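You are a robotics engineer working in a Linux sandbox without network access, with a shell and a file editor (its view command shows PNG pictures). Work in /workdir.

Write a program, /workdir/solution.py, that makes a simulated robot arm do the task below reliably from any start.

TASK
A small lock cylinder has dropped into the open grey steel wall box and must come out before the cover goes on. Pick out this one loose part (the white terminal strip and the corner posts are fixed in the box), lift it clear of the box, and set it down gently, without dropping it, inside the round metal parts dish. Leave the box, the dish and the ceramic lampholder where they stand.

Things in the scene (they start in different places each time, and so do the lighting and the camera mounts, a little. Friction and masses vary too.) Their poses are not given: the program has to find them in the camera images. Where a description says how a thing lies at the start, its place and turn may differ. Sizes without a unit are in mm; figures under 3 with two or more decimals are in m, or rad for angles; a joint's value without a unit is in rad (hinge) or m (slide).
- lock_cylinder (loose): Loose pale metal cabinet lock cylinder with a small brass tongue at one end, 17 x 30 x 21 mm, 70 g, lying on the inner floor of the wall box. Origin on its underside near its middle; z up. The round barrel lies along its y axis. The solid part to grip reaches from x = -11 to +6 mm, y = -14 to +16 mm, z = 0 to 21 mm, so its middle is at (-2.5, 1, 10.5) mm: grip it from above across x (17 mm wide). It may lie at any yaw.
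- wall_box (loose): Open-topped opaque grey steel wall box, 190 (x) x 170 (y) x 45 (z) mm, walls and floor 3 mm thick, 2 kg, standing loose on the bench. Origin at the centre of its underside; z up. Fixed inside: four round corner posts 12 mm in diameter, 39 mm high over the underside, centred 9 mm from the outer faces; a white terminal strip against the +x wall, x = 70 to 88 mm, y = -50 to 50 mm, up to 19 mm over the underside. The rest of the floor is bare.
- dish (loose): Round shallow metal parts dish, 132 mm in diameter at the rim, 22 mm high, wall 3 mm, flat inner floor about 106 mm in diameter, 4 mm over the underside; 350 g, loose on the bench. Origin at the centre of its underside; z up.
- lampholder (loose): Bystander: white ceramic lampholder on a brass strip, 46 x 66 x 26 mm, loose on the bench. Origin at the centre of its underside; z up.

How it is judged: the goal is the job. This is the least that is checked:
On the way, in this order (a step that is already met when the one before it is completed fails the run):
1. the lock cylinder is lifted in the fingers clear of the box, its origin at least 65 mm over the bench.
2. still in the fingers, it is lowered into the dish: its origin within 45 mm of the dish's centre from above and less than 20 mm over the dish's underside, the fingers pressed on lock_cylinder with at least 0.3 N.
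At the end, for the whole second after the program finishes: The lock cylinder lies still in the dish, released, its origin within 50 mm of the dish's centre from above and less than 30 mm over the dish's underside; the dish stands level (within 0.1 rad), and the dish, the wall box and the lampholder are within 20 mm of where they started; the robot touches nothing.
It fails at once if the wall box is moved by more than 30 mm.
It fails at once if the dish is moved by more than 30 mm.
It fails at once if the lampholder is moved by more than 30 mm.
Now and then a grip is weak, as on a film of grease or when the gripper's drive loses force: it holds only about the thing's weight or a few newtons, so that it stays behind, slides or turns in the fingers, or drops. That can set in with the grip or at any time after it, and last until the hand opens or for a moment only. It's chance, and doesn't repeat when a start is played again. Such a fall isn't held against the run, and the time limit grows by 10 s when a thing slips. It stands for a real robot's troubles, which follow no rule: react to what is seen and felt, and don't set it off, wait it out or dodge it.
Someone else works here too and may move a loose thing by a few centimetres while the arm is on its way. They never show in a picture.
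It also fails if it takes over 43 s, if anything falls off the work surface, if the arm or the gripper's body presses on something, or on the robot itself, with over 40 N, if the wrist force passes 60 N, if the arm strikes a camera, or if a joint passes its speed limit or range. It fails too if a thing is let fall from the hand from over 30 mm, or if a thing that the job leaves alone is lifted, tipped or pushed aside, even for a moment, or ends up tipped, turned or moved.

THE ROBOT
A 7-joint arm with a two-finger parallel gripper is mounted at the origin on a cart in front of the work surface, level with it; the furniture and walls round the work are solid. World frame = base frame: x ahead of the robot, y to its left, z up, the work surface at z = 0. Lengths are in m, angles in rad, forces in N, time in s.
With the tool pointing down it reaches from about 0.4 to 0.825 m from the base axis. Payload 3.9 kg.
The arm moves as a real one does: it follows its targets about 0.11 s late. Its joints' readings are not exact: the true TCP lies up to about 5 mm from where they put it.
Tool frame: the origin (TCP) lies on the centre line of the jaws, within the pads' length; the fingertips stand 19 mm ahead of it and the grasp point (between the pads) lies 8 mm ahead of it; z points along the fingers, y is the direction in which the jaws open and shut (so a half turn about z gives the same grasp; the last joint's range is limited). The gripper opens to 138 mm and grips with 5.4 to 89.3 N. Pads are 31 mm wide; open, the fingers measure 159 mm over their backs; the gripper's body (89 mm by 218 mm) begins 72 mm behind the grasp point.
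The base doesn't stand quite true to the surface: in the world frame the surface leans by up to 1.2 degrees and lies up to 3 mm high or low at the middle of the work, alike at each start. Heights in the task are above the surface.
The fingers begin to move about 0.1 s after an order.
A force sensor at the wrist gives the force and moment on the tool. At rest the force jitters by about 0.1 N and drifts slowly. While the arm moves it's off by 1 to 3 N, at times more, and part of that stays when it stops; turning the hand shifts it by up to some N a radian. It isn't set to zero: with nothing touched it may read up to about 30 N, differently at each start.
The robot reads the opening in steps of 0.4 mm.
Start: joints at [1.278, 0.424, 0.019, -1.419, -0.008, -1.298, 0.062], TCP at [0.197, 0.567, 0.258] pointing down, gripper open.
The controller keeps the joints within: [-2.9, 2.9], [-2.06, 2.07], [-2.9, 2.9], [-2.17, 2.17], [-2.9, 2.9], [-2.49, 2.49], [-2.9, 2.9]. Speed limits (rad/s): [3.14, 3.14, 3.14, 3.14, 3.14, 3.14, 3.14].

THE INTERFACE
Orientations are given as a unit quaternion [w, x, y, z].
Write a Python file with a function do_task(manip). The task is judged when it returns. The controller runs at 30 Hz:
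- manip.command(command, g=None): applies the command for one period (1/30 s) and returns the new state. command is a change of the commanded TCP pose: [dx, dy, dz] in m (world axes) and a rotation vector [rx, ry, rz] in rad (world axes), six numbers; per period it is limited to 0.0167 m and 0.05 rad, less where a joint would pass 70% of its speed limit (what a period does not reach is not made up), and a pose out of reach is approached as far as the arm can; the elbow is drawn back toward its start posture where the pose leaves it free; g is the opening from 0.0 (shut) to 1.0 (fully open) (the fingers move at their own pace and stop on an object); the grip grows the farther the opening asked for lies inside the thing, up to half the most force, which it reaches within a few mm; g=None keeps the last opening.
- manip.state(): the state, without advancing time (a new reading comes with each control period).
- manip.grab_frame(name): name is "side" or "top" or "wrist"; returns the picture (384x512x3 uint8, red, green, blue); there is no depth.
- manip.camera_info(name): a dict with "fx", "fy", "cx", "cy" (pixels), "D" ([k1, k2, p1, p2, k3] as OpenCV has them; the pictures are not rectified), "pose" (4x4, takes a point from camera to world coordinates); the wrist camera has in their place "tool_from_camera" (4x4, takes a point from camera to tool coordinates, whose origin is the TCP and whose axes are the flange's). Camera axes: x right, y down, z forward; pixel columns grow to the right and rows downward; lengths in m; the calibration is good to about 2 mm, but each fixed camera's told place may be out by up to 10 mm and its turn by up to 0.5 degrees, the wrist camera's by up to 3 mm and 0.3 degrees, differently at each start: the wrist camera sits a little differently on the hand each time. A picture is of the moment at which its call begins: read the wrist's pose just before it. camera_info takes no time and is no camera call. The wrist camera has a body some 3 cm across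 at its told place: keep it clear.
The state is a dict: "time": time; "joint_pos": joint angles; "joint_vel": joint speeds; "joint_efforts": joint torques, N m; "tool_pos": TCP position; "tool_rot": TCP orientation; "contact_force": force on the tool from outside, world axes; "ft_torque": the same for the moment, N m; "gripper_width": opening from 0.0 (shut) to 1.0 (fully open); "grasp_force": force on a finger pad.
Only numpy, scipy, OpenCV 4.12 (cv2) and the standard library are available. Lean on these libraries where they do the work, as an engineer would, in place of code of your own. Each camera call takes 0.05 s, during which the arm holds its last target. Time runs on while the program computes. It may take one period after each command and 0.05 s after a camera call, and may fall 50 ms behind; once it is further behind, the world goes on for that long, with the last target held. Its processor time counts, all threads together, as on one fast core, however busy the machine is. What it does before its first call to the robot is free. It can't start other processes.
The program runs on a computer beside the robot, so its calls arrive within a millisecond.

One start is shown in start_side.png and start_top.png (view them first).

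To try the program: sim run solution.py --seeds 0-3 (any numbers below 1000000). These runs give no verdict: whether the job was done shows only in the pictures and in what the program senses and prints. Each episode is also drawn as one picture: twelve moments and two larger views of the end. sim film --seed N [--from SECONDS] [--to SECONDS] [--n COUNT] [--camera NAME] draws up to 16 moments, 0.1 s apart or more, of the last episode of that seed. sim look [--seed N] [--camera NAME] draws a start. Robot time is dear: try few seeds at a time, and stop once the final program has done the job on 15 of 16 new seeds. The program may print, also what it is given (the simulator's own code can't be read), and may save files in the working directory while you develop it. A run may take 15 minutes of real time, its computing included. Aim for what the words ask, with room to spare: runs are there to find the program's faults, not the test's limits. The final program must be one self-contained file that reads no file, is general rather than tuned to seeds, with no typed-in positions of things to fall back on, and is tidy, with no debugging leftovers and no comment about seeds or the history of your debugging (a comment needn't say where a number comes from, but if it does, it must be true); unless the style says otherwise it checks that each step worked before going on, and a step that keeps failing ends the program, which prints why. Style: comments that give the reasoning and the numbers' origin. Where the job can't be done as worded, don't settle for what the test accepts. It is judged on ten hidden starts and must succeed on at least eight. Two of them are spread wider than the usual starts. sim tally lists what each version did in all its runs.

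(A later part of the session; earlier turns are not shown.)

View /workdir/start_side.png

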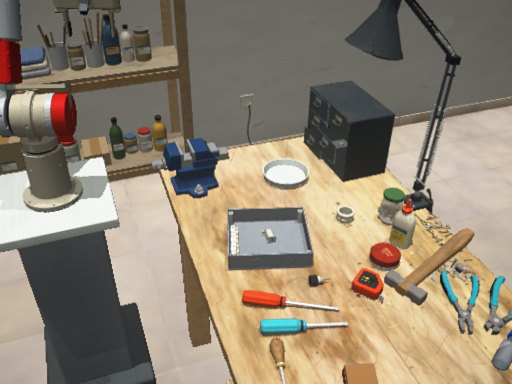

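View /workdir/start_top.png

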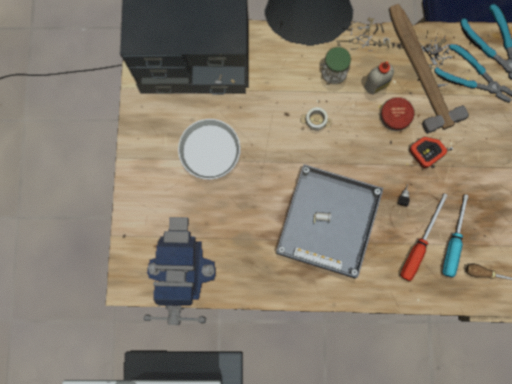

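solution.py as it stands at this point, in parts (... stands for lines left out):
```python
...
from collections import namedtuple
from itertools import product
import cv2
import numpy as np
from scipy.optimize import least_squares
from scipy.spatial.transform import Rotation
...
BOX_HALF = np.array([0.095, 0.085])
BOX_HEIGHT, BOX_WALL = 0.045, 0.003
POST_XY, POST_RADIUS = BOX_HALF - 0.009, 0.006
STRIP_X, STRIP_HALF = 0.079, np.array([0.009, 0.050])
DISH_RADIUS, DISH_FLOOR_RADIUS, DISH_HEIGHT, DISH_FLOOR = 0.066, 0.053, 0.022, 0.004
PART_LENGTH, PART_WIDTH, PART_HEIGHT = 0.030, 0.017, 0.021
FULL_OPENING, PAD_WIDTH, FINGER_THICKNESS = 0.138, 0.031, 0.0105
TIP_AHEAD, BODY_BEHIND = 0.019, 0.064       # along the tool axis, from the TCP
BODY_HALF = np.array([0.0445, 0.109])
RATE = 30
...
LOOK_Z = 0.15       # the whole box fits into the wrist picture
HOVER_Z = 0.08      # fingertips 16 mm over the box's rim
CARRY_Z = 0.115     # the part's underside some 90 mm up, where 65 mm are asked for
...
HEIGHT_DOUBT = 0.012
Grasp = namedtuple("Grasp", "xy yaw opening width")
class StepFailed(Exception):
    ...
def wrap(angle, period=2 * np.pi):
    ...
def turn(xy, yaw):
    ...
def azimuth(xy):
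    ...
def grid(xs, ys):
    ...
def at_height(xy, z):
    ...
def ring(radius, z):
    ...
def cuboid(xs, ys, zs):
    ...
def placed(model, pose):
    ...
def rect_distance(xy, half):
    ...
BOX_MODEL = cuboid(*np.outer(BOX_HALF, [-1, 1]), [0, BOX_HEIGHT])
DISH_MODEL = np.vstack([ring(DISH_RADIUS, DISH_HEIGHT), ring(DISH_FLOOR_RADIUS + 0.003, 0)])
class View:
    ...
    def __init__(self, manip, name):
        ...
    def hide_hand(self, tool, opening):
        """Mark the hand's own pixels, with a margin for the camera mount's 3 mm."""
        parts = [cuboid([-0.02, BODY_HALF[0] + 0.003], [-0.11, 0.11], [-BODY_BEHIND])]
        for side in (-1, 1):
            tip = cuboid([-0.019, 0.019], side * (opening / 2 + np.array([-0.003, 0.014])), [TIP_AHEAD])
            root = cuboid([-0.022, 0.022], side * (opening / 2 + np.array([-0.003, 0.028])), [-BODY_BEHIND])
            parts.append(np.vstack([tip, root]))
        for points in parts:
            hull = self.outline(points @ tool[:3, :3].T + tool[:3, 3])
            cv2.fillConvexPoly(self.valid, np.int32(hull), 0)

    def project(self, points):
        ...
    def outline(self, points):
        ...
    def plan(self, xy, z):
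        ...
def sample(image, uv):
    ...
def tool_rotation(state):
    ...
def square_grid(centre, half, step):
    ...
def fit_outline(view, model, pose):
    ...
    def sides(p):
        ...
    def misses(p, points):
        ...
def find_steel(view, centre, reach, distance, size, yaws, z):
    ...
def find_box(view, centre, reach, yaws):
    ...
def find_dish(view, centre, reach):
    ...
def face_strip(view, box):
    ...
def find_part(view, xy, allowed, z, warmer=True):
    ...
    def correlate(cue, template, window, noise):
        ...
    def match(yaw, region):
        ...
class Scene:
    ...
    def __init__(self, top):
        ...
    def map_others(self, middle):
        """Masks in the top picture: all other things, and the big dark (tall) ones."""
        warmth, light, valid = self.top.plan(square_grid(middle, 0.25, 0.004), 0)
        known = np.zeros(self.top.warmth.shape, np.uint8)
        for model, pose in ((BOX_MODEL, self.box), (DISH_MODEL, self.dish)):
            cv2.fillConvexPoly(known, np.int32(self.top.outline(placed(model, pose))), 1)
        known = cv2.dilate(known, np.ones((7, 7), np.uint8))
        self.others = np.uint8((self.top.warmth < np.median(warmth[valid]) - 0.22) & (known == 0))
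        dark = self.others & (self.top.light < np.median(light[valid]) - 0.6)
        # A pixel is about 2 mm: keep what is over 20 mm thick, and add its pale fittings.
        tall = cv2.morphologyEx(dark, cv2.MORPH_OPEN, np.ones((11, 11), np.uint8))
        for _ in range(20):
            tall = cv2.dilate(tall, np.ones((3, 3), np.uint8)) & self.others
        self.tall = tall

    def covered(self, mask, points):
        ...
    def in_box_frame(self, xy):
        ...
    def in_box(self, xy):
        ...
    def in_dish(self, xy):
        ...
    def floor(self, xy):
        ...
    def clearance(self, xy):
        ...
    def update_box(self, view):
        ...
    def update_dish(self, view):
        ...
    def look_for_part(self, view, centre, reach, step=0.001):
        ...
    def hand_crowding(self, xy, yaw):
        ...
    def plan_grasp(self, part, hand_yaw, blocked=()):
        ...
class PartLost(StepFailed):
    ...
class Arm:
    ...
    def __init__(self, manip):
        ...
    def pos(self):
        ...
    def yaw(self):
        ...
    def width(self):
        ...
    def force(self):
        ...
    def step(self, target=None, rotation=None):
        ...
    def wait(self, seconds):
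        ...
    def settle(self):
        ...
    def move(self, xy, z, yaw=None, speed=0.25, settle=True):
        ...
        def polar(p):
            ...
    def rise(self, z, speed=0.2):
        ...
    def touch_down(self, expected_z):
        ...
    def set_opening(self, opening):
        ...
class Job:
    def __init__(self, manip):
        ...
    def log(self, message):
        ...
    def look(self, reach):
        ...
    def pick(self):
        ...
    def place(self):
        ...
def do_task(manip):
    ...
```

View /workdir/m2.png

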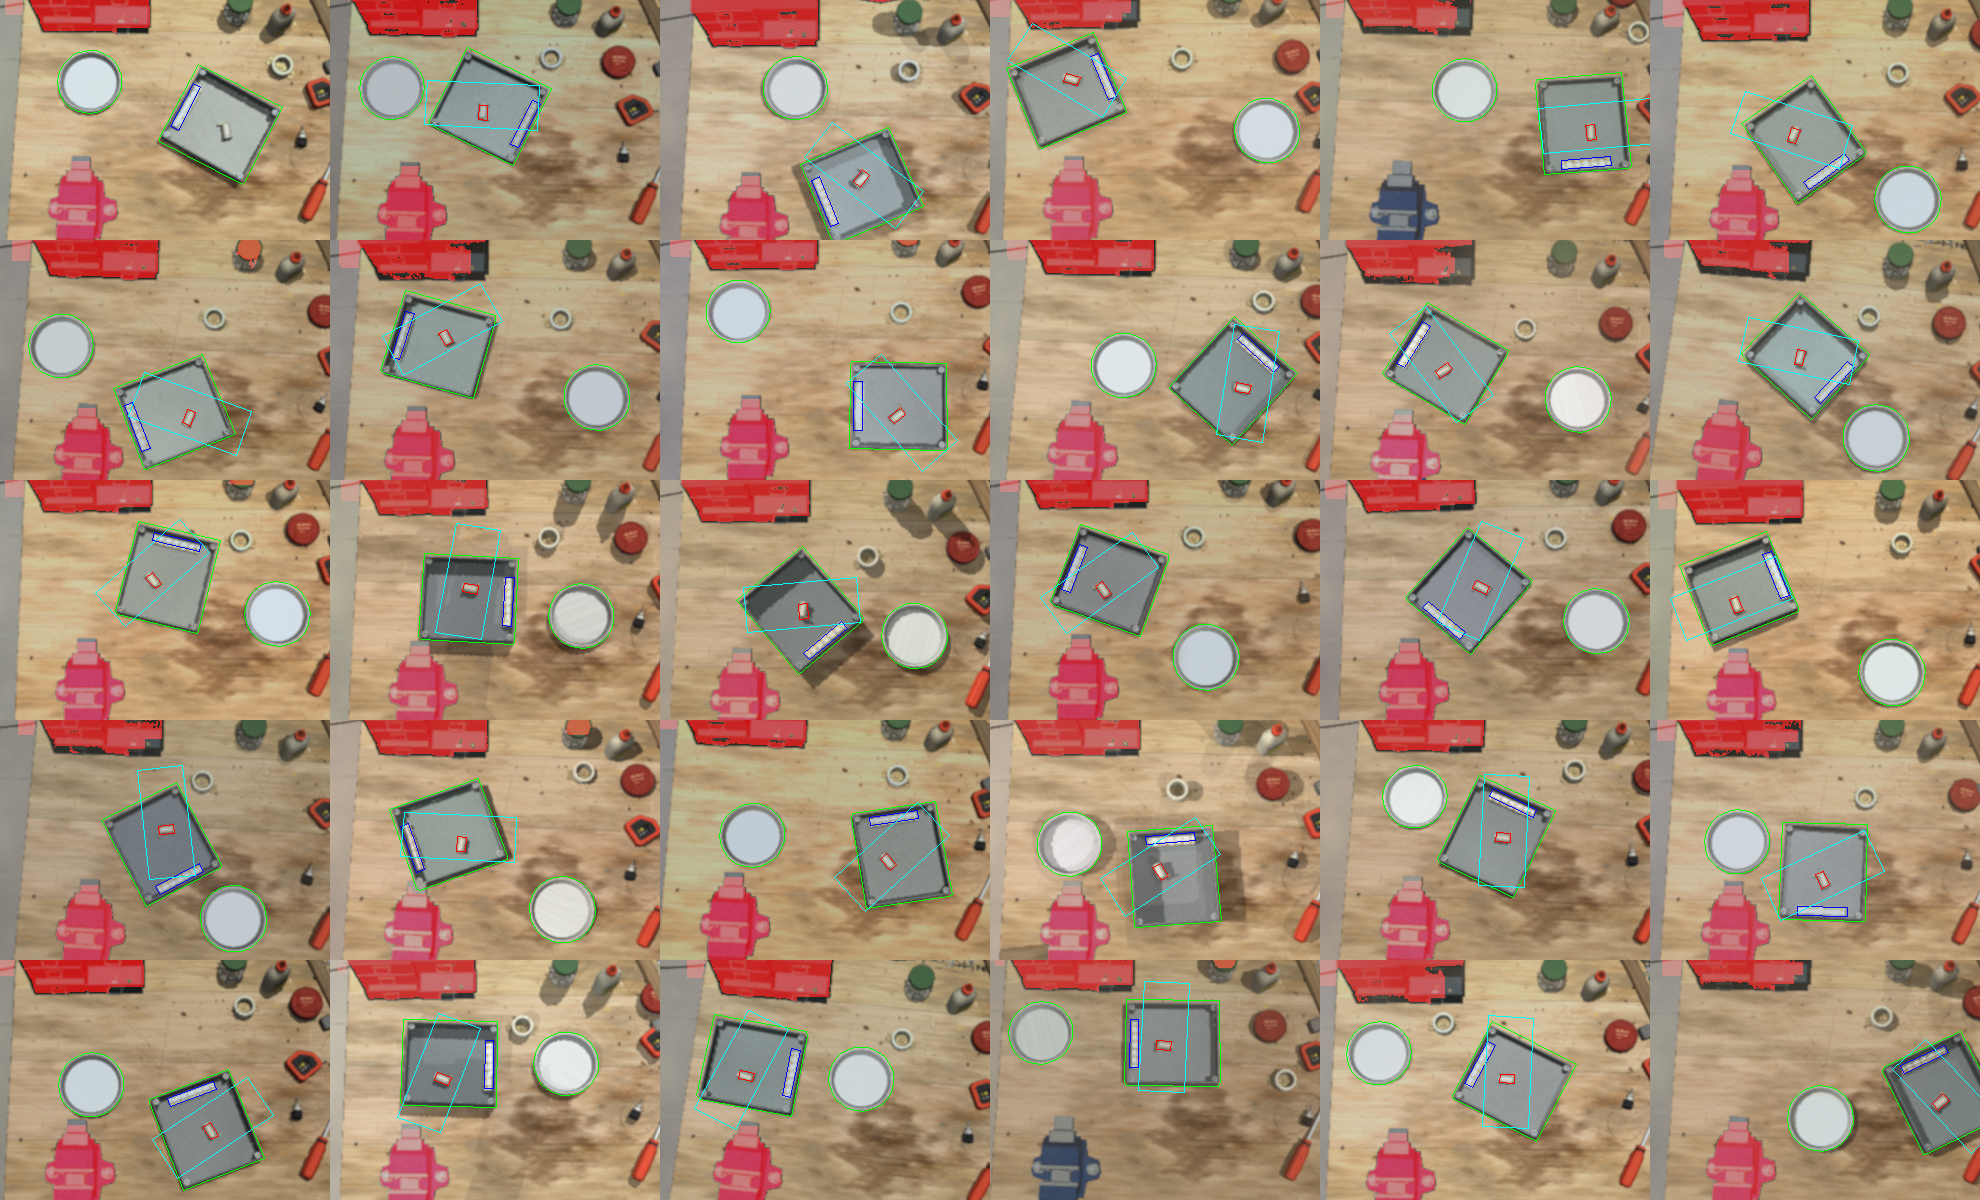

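```bash
cd /workdir; cat > harness.txt <<'E'

import pickle, os, glob
_do = do_task
class Rec:
    def __init__(s,m): s.m=m; s.log=[]; s.fr=[]; s.drop=None; s.n=0; s.dropped=False
    def command(s,c,g=None):
        st=s.m.state()
        if DROP is not None and not s.dropped and g==0 and st['grasp_force']>10 and st['tool_pos'][2]>0.105:
            s.n+=1
            if s.n>s.dropat: s.dropped=True; s.drop=7; print('FORCED DROP',st['time'],st['tool_pos'])
        if s.drop: s.drop-=1; g=0.3
        st=s.m.command(c,g); s.log.append((st,np.array(c),g)); return st
    def state(s): return s.m.state()
    def camera_info(s,n): return s.m.camera_info(n)
    def grab_frame(s,n):
        st=s.m.state(); im=s.m.grab_frame(n); s.fr.append((n,st,s.m.camera_info(n),im)); return im
def do_task(m):
    r=Rec(m); k=len(glob.glob('/workdir/d/run_*.pkl')); open(f'/workdir/d/run_{k}.pkl','w')
    k=f"{m.camera_info('top')['fx']:.3f}_{k}"
    r.dropat=None if DROP is None else DROP[int(m.camera_info('top')['fx']*1000)%len(DROP)]
    print('REC',k)
    try: _do(r)
    finally: pickle.dump((r.log,r.fr),open(f'/workdir/d/rec_{k}.pkl','wb'))
E
cat > dev.sh <<'E'
(cat solution.py; echo "DROP=${2:-None}"; cat harness.txt) > dev.py; sim run dev.py --seeds $1
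E
sed -i 's/light\[valid\]) - 0.6)/light[valid]) - 0.35)/' solution.py; bash dev.sh 8,24,20
```

```text
seed 8: stopped at 3.88 s: the program stopped with an error, or used up its computing time (3.88 s, 0.18 s of it while the program computed)
  peaks (forces smoothed over 0.04 s; joint_speed as a share of its limit): {'wrist_N': 2.51, 'joint_speed': 0.21}
  printed:
    Traceback (most recent call last):
      File "/workdir/dev.py", line 617, in do_task
        try: _do(r)
             ~~~^^^
      File "/workdir/dev.py", line 593, in do_task
        job.pick()
        ~~~~~~~~^^
      File "/workdir/dev.py", line 543, in pick
        self.look(0.11)
        ~~~~~~~~~^^^^^^
      File "/workdir/dev.py", line 536, in look
        raise StepFailed("the part is not to be seen")
    program.StepFailed: the part is not to be seen
    REC 649.801_1
       part [ 0.51804087 -0.19139023  1.76278254] 0.30557233
       part [ 0.52004087 -0.19939023  1.8675023 ] 0.309274
seed 24: stopped at 5.72 s: the program stopped with an error, or used up its computing time (5.72 s, 0.7 s of it while the program computed)
  peaks (forces smoothed over 0.04 s; joint_speed as a share of its limit): {'wrist_N': 2.39, 'joint_speed': 0.21}
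  printed:
    Traceback (most recent call last):
      File "/workdir/dev.py", line 617, in do_task
        try: _do(r)
             ~~~^^^
      File "/workdir/dev.py", line 593, in do_task
        job.pick()
        ~~~~~~~~^^
      File "/workdir/dev.py", line 549, in pick
        self.look(0.06)
        ~~~~~~~~~^^^^^^
      File "/workdir/dev.py", line 536, in look
        raise StepFailed("the part is not to be seen")
    program.StepFailed: the part is not to be seen
    REC 649.801_0
       part [ 0.49889425 -0.29845625  2.28638132] 0.35599285
       part [ 0.50789425 -0.31245625  2.28638132] 0.61710525
       part [ 0.51989425 -0.31745625  0.97738438] 0.28709
seed 20: stopped at 6.22 s: the program stopped with an error, or used up its computing time (6.22 s, 0.71 s of it while the program computed)
  peaks (forces smoothed over 0.04 s; joint_speed as a share of its limit): {'wrist_N': 2.0, 'joint_speed': 0.21}
  printed:
    Traceback (most recent call last):
      File "/workdir/dev.py", line 617, in do_task
        try: _do(r)
             ~~~^^^
      File "/workdir/dev.py", line 593, in do_task
        job.pick()
        ~~~~~~~~^^
      File "/workdir/dev.py", line 549, in pick
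        self.look(0.06)
        ~~~~~~~~~^^^^^^
      File "/workdir/dev.py", line 536, in look
        raise StepFailed("the part is not to be seen")
    program.StepFailed: the part is not to be seen
    REC 649.801_0
       part [ 0.52225006 -0.38985393  2.91469985] 0.66386914
       part [ 0.52825006 -0.38185393  2.8099801 ] 0.6063117
       part [ 0.53525006 -0.38885393  1.57079633] 0.23455891
seed 8 drawn, picture: /workdir/pics/film_5_8.png
seed 20 drawn, picture: /workdir/pics/film_5_20.png
seed 24 drawn, picture: /workdir/pics/film_5_24.png
3 run
```

```bash
cd /workdir; sed -i "s/^    k=f\"{m.camera_info.*/    h=int(abs(m.camera_info('top')['pose'][0,3])*1e6)%10000; k=f'{k}_{h}'/; s/DROP\[int(m.camera_info('top')\['fx'\]\*1000)%len/DROP[h%len/" harness.txt; ls d; cat > show.py <<'E'
import sys,pickle,numpy as np,cv2,solution as S
class M:
    def __init__(s,f):s.f=f
    def camera_info(s,n):return s.f[2]
    def state(s):return s.f[1]
    def grab_frame(s,n):return s.f[3]
if __name__=='__main__':
  T=[]
  for p in sys.argv[1:]:
    log,fr=pickle.load(open(p,'rb'))
    for f in fr:
        if f[0]!='wrist':continue
        v=S.View(M(f),f[0]);im=f[3][...,::-1].copy()
        c,_=cv2.findContours(np.uint8(v.valid==0),cv2.RETR_LIST,cv2.CHAIN_APPROX_SIMPLE);cv2.drawContours(im,c,-1,(0,255,0))
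        T.append(np.hstack([im,np.dstack([np.clip(v.warmth*250+70,0,255).astype(np.uint8)]*3)]))
  if len(T)%2:T.append(T[0]*0)
  cv2.imwrite('m.png',np.vstack([np.hstack(T[k:k+2]) for k in range(0,len(T),2)]))
E
python3 show.py d/rec_*
```

View /workdir/m.png

```text
info.pkl
p_side.png
p_top.png
p_wrist.png
probe.pkl
rec_649.801_0.pkl
rec_649.801_1.pkl
run_0.pkl
run_1.pkl
```

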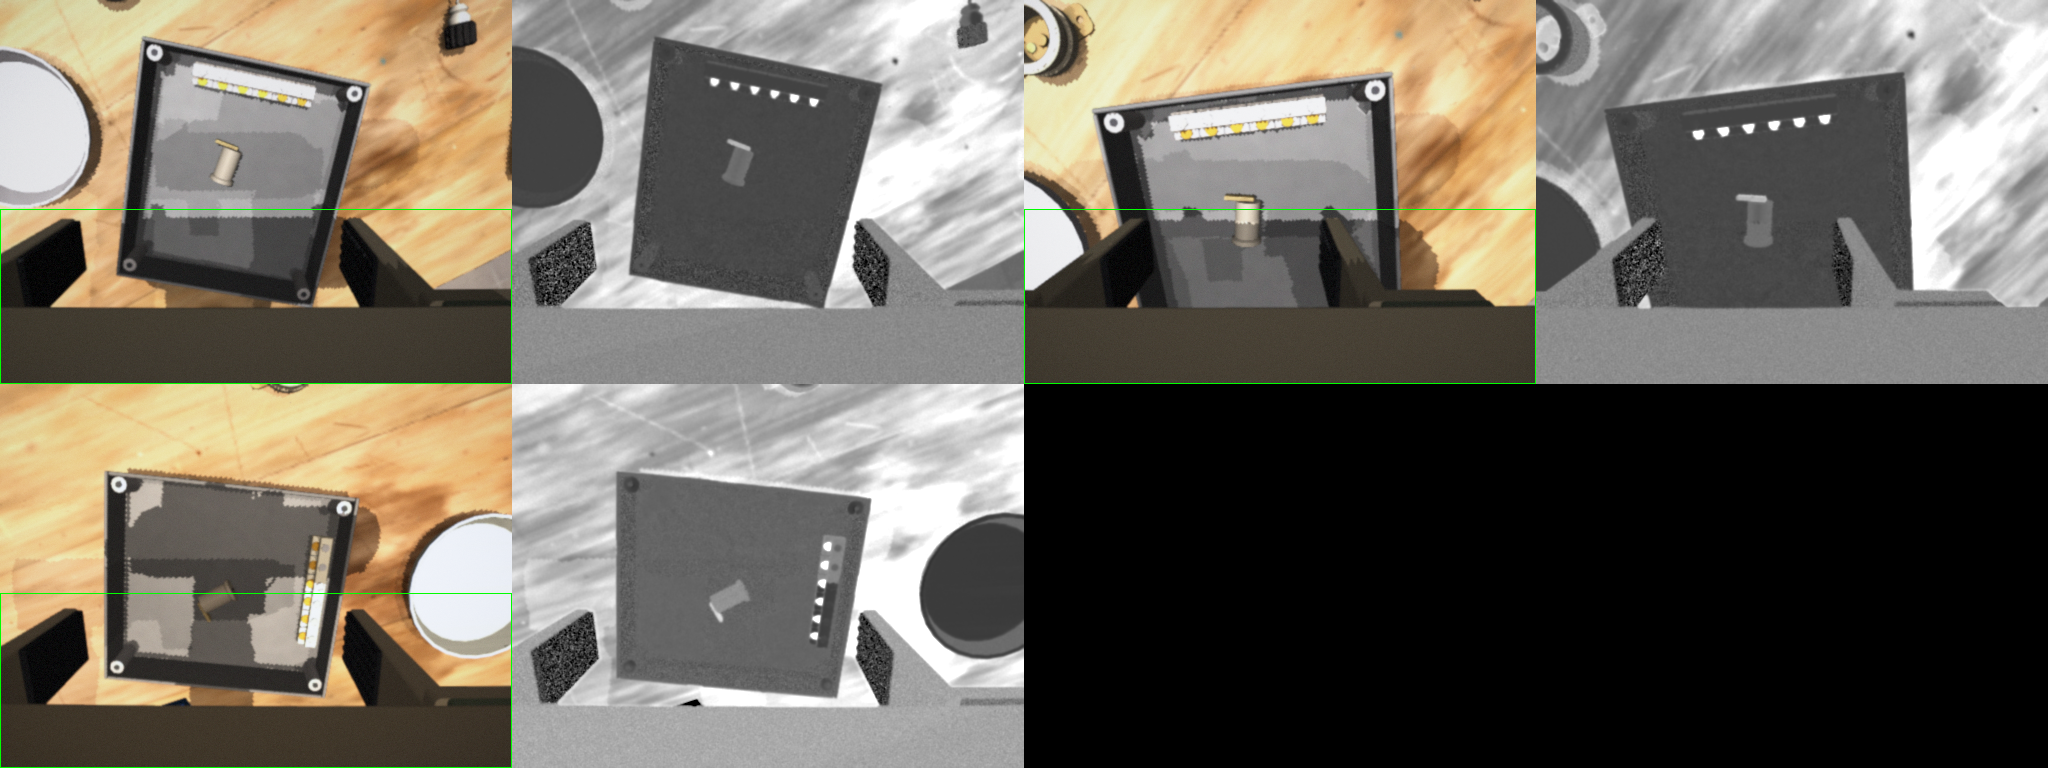

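```bash
cd /workdir; python3 - <<'E'
s=open('solution.py').read()
s=s.replace('''        parts = [cuboid([-0.02, BODY_HALF[0] + 0.003], [-0.11, 0.11], [-BODY_BEHIND])]''','''        # Sizes as the wrist pictures show them: the fingers thicken toward their roots.
        parts = [cuboid([-0.02, 0.021], [-0.11, 0.11], [-BODY_BEHIND])]''').replace("[-0.003, 0.028]","[-0.003, 0.034]")
open('solution.py','w').write(s)
E
rm d/rec_* ; bash dev.sh 8,24,20; python3 show.py d/rec_*
```

View /workdir/m.png

```text
seed 8: stopped at 18.05 s: the program stopped with an error, or used up its computing time (18.05 s, 0.98 s of it while the program computed)
  peaks (forces smoothed over 0.04 s; joint_speed as a share of its limit): {'wrist_N': 13.58, 'joint_speed': 0.5}
  printed:
    Traceback (most recent call last):
      File "/workdir/dev.py", line 618, in do_task
        try: _do(r)
             ~~~^^^
      File "/workdir/dev.py", line 595, in do_task
        job.place()
        ~~~~~~~~~^^
      File "/workdir/dev.py", line 588, in place
        self.look(0.06)
        ~~~~~~~~~^^^^^^
      File "/workdir/dev.py", line 537, in look
        raise StepFailed("the part is not to be seen")
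    program.StepFailed: the part is not to be seen
    REC 4_4313
       part [ 0.51804087 -0.19139023  1.76278254] 0.30557233
       part [ 0.51604087 -0.19139023  1.6406095 ] 0.69017255
       part [ 0.51604087 -0.19039023  1.67551608] 0.6728783
      9.4 s: touch -0.0043 Grasp(xy=array([ 0.51604087, -0.19039023]), yaw=np.float64(-1.4660765716752375), opening=np.float64(0.049), width=0.021)
      9.9 s: gripped 17.1 mm with 49.0 N
    [ 0.44051802 -0.41377843] True [ 0.43877394 -0.41114018]
    [ 0.43877394 -0.41114018] True [ 0.43844834 -0.41174205]
     16.0 s: touch -0.0097
       part [ 0.43144834 -0.40874205  0.        ] 0.36927947
seed 24: stopped at 16.65 s: the program stopped with an error, or used up its computing time (16.65 s, 0.95 s of it while the program computed)
  peaks (forces smoothed over 0.04 s; joint_speed as a share of its limit): {'wrist_N': 13.15, 'joint_speed': 0.21}
  printed:
    Traceback (most recent call last):
      File "/workdir/dev.py", line 618, in do_task
        try: _do(r)
             ~~~^^^
      File "/workdir/dev.py", line 595, in do_task
        job.place()
        ~~~~~~~~~^^
      File "/workdir/dev.py", line 588, in place
        self.look(0.06)
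        ~~~~~~~~~^^^^^^
      File "/workdir/dev.py", line 537, in look
        raise StepFailed("the part is not to be seen")
    program.StepFailed: the part is not to be seen
    REC 2_5914
       part [ 0.49889425 -0.29845625  2.28638132] 0.35599285
       part [ 0.50789425 -0.31245625  2.28638132] 0.6170814
       part [ 0.50789425 -0.31445625  2.32128791] 0.55209535
      9.0 s: touch -0.0051 Grasp(xy=array([ 0.50789425, -0.31445625]), yaw=np.float64(-0.8203047484373344), opening=np.float64(0.049), width=0.021)
      9.5 s: gripped 17.1 mm with 47.3 N
    [ 0.61276396 -0.16174486] True [ 0.623224   -0.17464877]
    [ 0.623224   -0.17464877] True [ 0.62356016 -0.17543138]
     14.6 s: touch -0.0067
       part [ 0.61256016 -0.16843138  0.19198622] 0.42133534
seed 20: stopped at 17.32 s: the program stopped with an error, or used up its computing time (17.32 s, 0.96 s of it while the program computed)
  peaks (forces smoothed over 0.04 s; joint_speed as a share of its limit): {'wrist_N': 12.84, 'joint_speed': 0.21}
  printed:
    Traceback (most recent call last):
      File "/workdir/dev.py", line 618, in do_task
        try: _do(r)
             ~~~^^^
      File "/workdir/dev.py", line 595, in do_task
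        job.place()
        ~~~~~~~~~^^
      File "/workdir/dev.py", line 588, in place
        self.look(0.06)
        ~~~~~~~~~^^^^^^
      File "/workdir/dev.py", line 537, in look
        raise StepFailed("the part is not to be seen")
    program.StepFailed: the part is not to be seen
    REC 3_5593
       part [ 0.52225006 -0.38985393  2.91469985] 0.66386914
       part [ 0.52225006 -0.38085393  2.91469985] 0.63304484
       part [ 0.52225006 -0.38085393  2.91469985] 0.5255279
      9.5 s: touch -0.0056 Grasp(xy=array([ 0.52225006, -0.38085393]), yaw=np.float64(-0.2268928027592627), opening=np.float64(0.049), width=0.021)
     10.0 s: gripped 16.7 mm with 48.8 N
    [ 0.54514327 -0.17862556] True [ 0.54571664 -0.17273475]
    [ 0.54571664 -0.17273475] True [ 0.54578992 -0.17284838]
     15.3 s: touch -0.0072
       part [ 0.53978992 -0.17084838  0.15707963] 0.43014735
seed 8 drawn, picture: /workdir/pics/film_8_8.png
seed 20 drawn, picture: /workdir/pics/film_8_20.png
seed 24 drawn, picture: /workdir/pics/film_8_24.png
3 run
```

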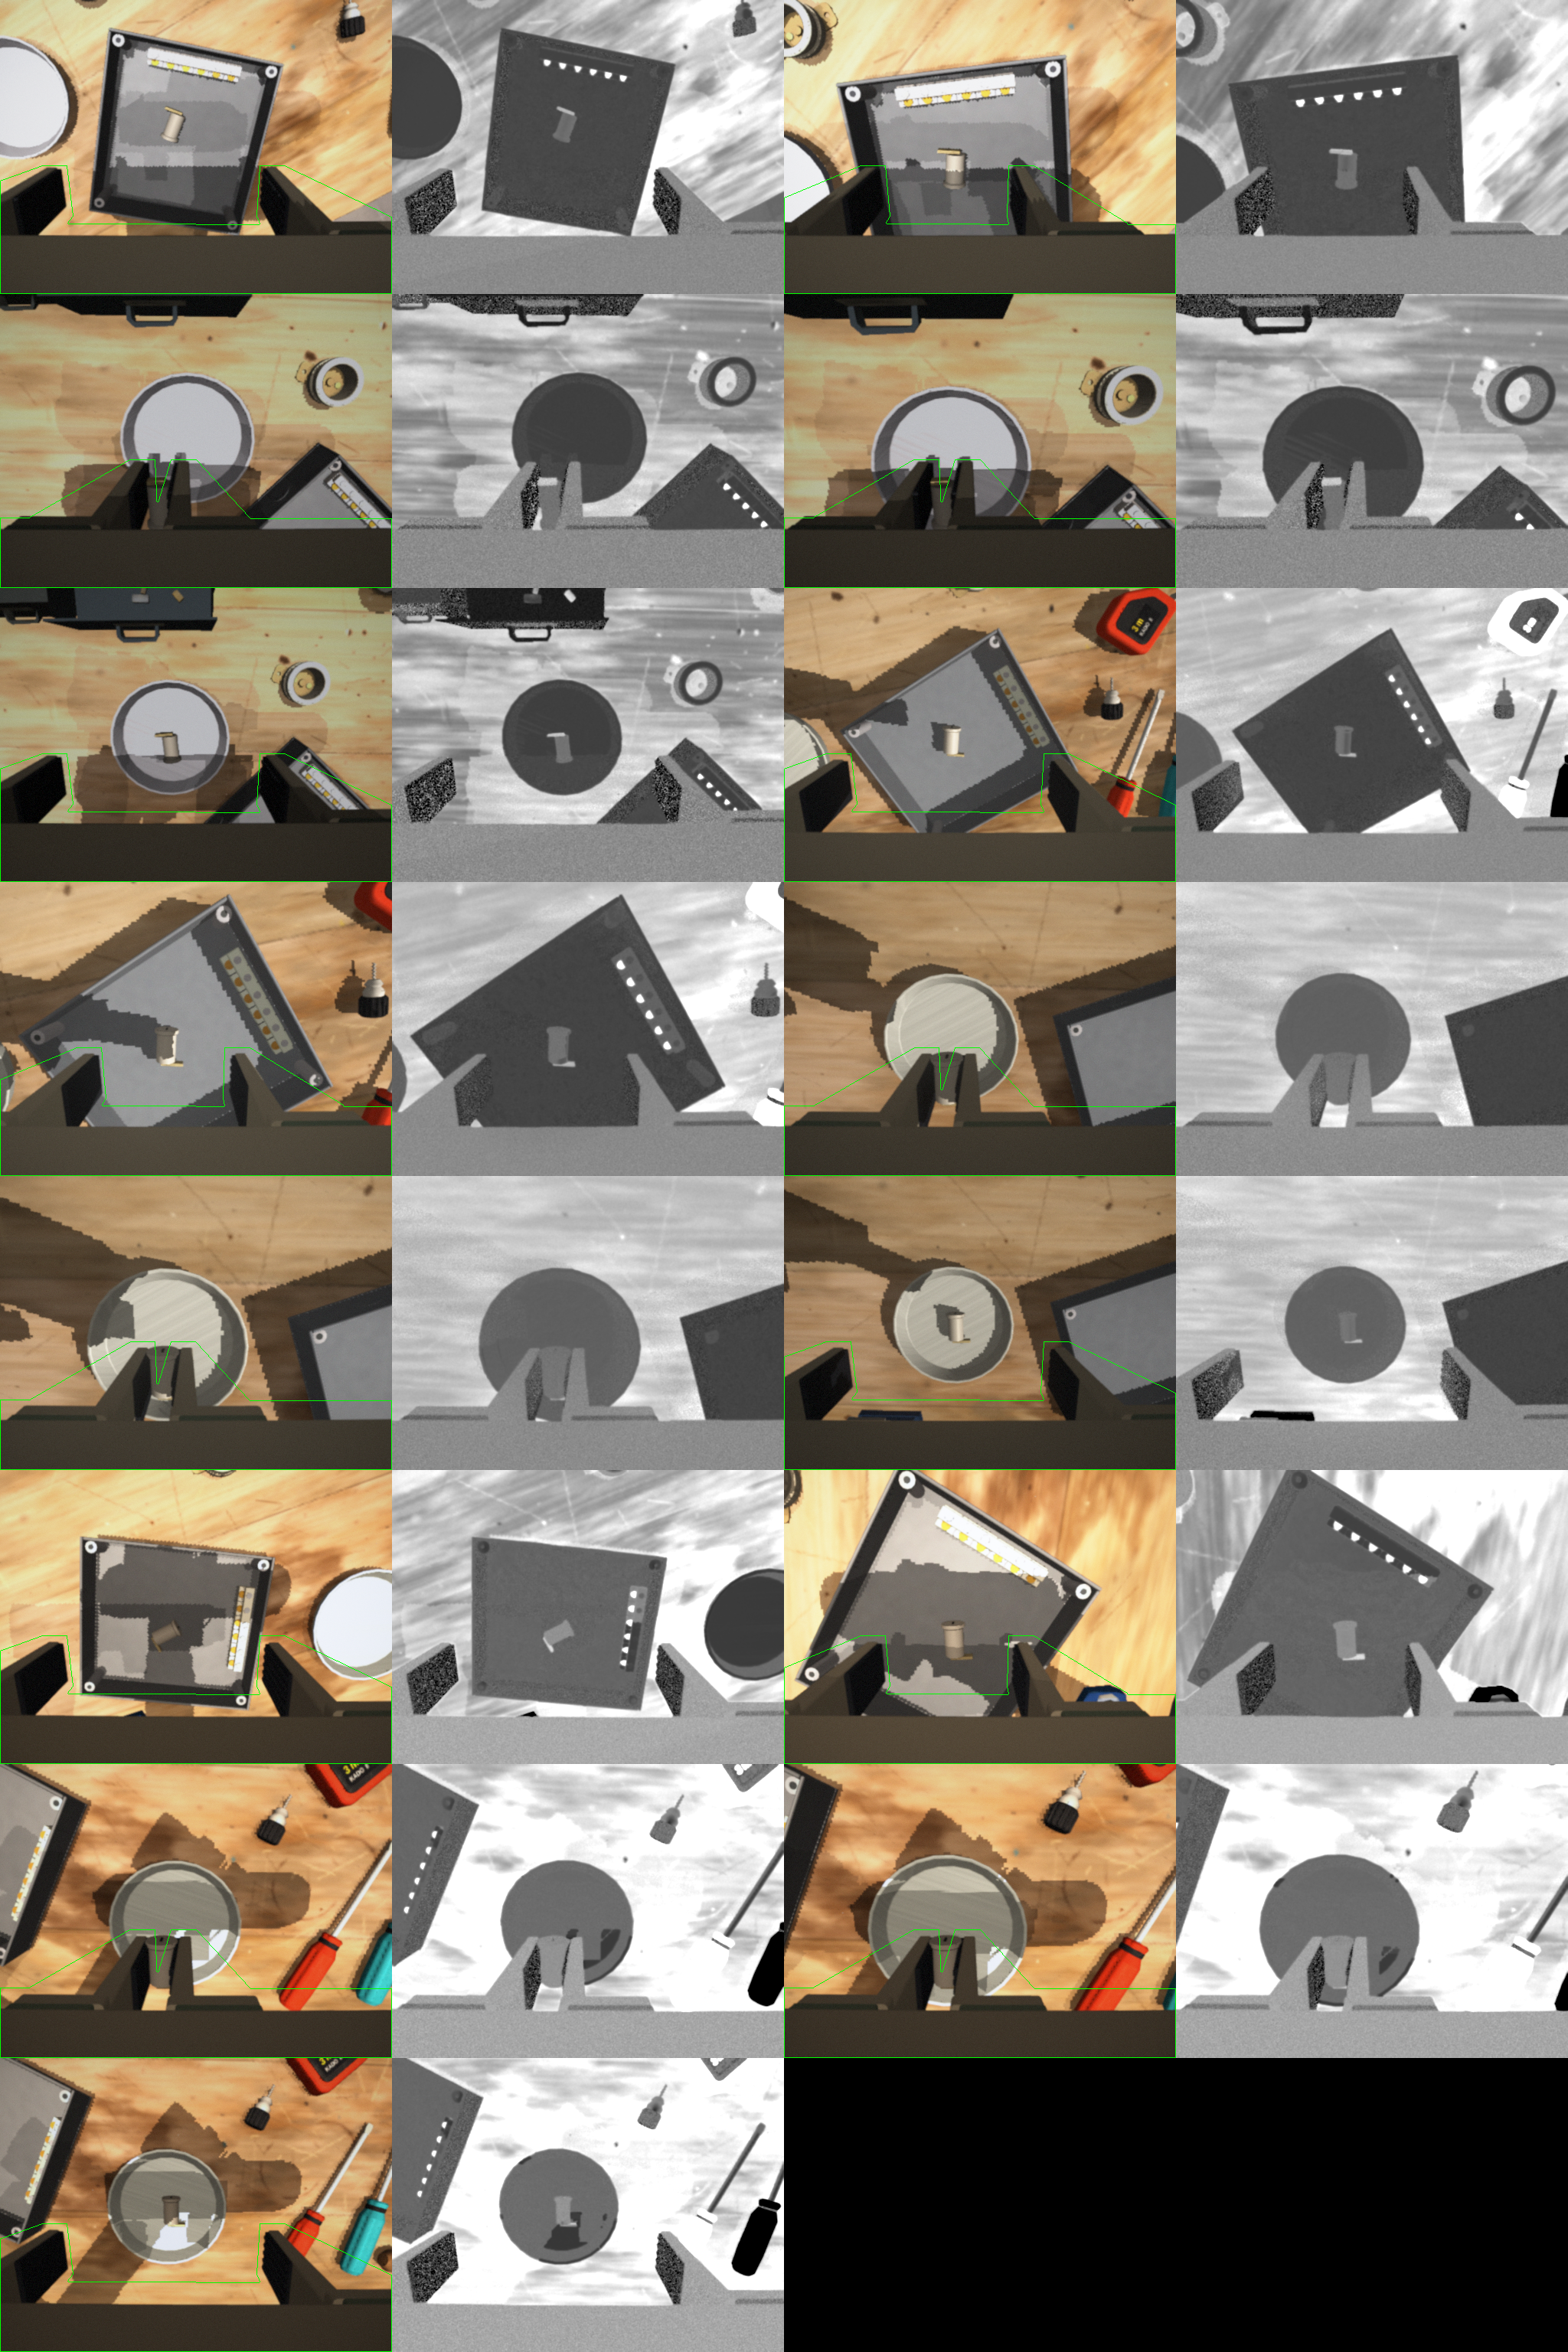

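```bash
cd /workdir; cat > plot.py <<'E'
import sys,pickle,numpy as np,cv2
T=[]
for p in sys.argv[1:]:
    log,_=pickle.load(open(p,'rb'));im=np.full((420,1900,3),255,np.uint8)
    t=np.array([l[0]['time'] for l in log]);F=np.array([l[0]['contact_force'] for l in log]);F-=F[0]
    X=t/max(t[-1],18)*1880
    for k in range(int(t[-1])+1):x=int(k/max(t[-1],18)*1880);cv2.line(im,(x,0),(x,420),(220,220,220));cv2.putText(im,str(k),(x,12),0,.4,(0,0,0))
    for y in range(0,420,50):cv2.line(im,(0,y),(1900,y),(220,220,220))
    for Y,c in ((300-F[:,2]*10,(0,0,255)),(300-F[:,0]*10,(200,200,255)),(300-F[:,1]*10,(200,255,200)),([400-l[0]['tool_pos'][2]*1500 for l in log],(255,0,0)),([400-l[0]['grasp_force']*5 for l in log],(0,150,0)),([400-l[0]['gripper_width']*276 for l in log],(0,0,0))):
        cv2.polylines(im,[np.int32(np.c_[X,Y])],False,c)
    T.append(im)
cv2.imwrite('m2.png',np.vstack(T))
E
python3 plot.py d/rec_*; python3 -c "
import pickle,glob,numpy as np
np.set_printoptions(precision=4,suppress=True)
log,_=pickle.load(open(glob.glob('d/rec_2*')[0],'rb'))
for s,c,g in log:
  if 8.6<s['time']<9.8 or 14.3<s['time']<15.3: print(round(s['time'],2),s['tool_pos'],s['contact_force'].round(1),round(c[2]*1e3,2),round(s['gripper_width']*138,1),round(s['grasp_force'],1))
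"
```

View /workdir/m2.png

```text
8.63 [ 0.5088 -0.315   0.0212] [1.4 0.6 1.5] -0.5 48.9 0.0
8.67 [ 0.5088 -0.315   0.0207] [1.4 0.3 1.5] -0.5 48.9 0.0
8.7 [ 0.5088 -0.315   0.0202] [1.4 0.2 1.6] -0.5 48.9 0.0
8.73 [ 0.5088 -0.315   0.0197] [1.5 0.1 1.5] -0.5 48.9 0.0
8.77 [ 0.5088 -0.315   0.0192] [ 1.7 -0.3  1.8] -0.5 48.9 0.0
8.8 [ 0.5088 -0.3151  0.0187] [ 2.1 -0.1  1.5] -0.5 48.9 0.0
8.83 [ 0.5088 -0.315   0.0182] [ 2.2 -0.5  1.8] -0.5 48.9 0.0
8.87 [ 0.5088 -0.315   0.0177] [ 1.9 -0.3  2.1] -0.5 48.9 0.0
8.9 [ 0.5088 -0.315   0.0172] [ 1.7 -0.2  1.5] -0.5 48.9 0.0
8.93 [ 0.5088 -0.315   0.0169] [ 1.2 -0.1  6.2] -0.5 48.9 3.1
8.97 [ 0.5088 -0.3151  0.0169] [1.  0.4 7.5] 1.65 48.9 3.7
9.0 [ 0.5088 -0.3151  0.0169] [1.3 0.3 7.5] 0.29 48.9 3.3
9.03 [ 0.5088 -0.3151  0.0169] [1.5 0.  6.4] 0.75 48.9 2.6
9.07 [ 0.5089 -0.3151  0.0169] [0.9 0.5 7.9] 0.93 48.9 3.2
9.1 [ 0.5089 -0.3151  0.0168] [0.8 0.8 8.2] 0.75 48.9 3.2
9.13 [ 0.5089 -0.3152  0.0168] [0.4 1.1 8.9] 0.29 48.9 3.6
9.17 [ 0.5089 -0.3152  0.0168] [ 0.1  1.1 10. ] 0.0 48.9 4.1
9.2 [ 0.5089 -0.3152  0.0168] [0.6 0.9 9.9] 0.0 48.9 4.0
9.23 [ 0.5089 -0.3152  0.0168] [ 0.5  1.  10.7] 0.0 48.9 4.4
9.27 [ 0.5099 -0.3144  0.0167] [4.6 4.3 9.2] 0.0 45.8 4.1
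9.3 [ 0.5119 -0.3128  0.0166] [ 5.6  7.3 11.1] 0.0 40.0 5.0
9.33 [ 0.5138 -0.3116  0.0166] [ 6.4  7.3 11.4] 0.0 32.2 4.7
9.37 [ 0.5141 -0.3122  0.0166] [ 4.8  6.  13.5] 0.0 23.7 6.0
9.4 [ 0.5137 -0.3133  0.0166] [ 4.1  4.6 14. ] 0.0 17.1 46.7
9.43 [ 0.5137 -0.3133  0.0166] [ 3.4  3.9 14. ] 0.0 17.1 46.0
9.47 [ 0.5137 -0.3133  0.0166] [ 3.2  3.7 12.5] 0.0 17.1 47.6
9.5 [ 0.5137 -0.3133  0.0166] [ 3.4  4.  12.4] 0.0 17.1 47.3
9.53 [ 0.5137 -0.3133  0.0166] [ 3.3  3.8 11.7] 0.66 17.1 47.2
9.57 [ 0.5137 -0.3133  0.0166] [ 3.6  3.7 11.7] 1.95 17.1 47.0
9.6 [ 0.5137 -0.3133  0.0167] [4.3 3.  6.5] 3.19 17.1 44.6
9.63 [ 0.5131 -0.3135  0.0168] [ 4.9 -0.   1.3] 4.35 17.1 44.0
9.67 [ 0.5103 -0.3136  0.0175] [ 1.3 -1.1 -0.6] 5.38 17.1 43.9
9.7 [ 0.5071 -0.3133  0.0198] [-0.2 -2.  -0.5] 6.27 17.1 43.9
9.73 [ 0.5044 -0.3131  0.0237] [0.4 0.1 0.3] 6.99 17.1 43.9
9.77 [ 0.5023 -0.3132  0.0287] [-0.5 -2.9  0.9] 7.52 17.1 43.9
14.33 [ 0.6228 -0.1752  0.0232] [0.6 0.6 0.7] -0.5 17.1 43.9
14.37 [ 0.6228 -0.1751  0.0227] [0.7 0.4 1.3] -0.5 17.1 44.0
14.4 [ 0.6228 -0.1751  0.0222] [1.1 0.8 1.1] -0.5 17.1 43.9
14.43 [ 0.6228 -0.1751  0.0217] [0.7 0.2 0.8] -0.5 17.1 43.9
14.47 [ 0.6228 -0.1751  0.0212] [0.8 0.3 1. ] -0.5 17.1 43.9
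14.5 [ 0.6228 -0.1752  0.0207] [0.6 0.5 0.7] -0.5 17.1 44.0
14.53 [ 0.6228 -0.1751  0.0202] [0.2 0.1 0.8] -0.5 17.1 43.9
14.57 [ 0.6228 -0.1751  0.0197] [0.4 0.2 0.7] -0.5 17.1 43.9
14.6 [ 0.6228 -0.1752  0.0193] [0.1 0.7 7.6] -0.5 17.1 48.6
14.63 [ 0.6229 -0.1752  0.0193] [-0.9  0.7  7.3] 1.65 17.1 47.9
14.67 [ 0.6229 -0.1752  0.0193] [0.3 0.7 6.6] 0.0 17.1 47.4
14.7 [ 0.6229 -0.1752  0.0193] [0.6 0.4 5.2] 0.0 17.1 46.3
14.73 [ 0.6229 -0.1752  0.0193] [0.3 0.5 5.1] 0.0 17.1 46.1
14.77 [ 0.6229 -0.1752  0.0193] [0.4 0.4 4.5] 0.0 17.1 45.8
14.8 [ 0.6229 -0.1752  0.0193] [0.6 0.3 4.4] 0.0 17.1 45.7
14.83 [ 0.6229 -0.1752  0.0193] [0.6 0.4 4.1] 0.0 17.1 45.6
14.87 [ 0.6229 -0.1752  0.0193] [0.6 0.3 4.2] 0.0 17.1 45.6
14.9 [ 0.6229 -0.1752  0.0193] [0.7 0.4 3.9] 0.0 17.1 45.5
14.93 [ 0.6229 -0.1752  0.0193] [0.5 0.2 4.1] 0.0 17.1 45.5
14.97 [ 0.6229 -0.1757  0.0194] [ 0.7 -1.7  2.5] 0.0 20.2 0.4
15.0 [ 0.6227 -0.1764  0.0194] [ 0.6 -1.5  2.4] 0.0 26.4 0.5
15.03 [ 0.6223 -0.1769  0.0194] [0.2 0.1 3.4] 0.0 31.8 1.1
15.07 [ 0.6222 -0.1776  0.0194] [ 0.3 -0.5  3.3] 0.0 34.5 0.9
15.1 [ 0.6221 -0.1782  0.0193] [ 2.2 -0.3  2.9] 0.0 35.7 0.7
15.13 [ 0.622  -0.1786  0.0193] [2.  0.8 4.4] 0.0 36.5 1.4
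15.17 [ 0.622  -0.1788  0.0193] [2.2 0.6 4.9] 0.0 36.9 1.7
15.2 [ 0.622  -0.1788  0.0193] [ 2.1 -0.4  5.1] 0.0 36.9 1.7
15.23 [ 0.622  -0.1789  0.0193] [ 2.  -0.8  4.9] 0.0 36.9 1.7
15.27 [ 0.622  -0.1788  0.0193] [ 2.  -0.5  5.4] 0.66 36.9 1.9
```

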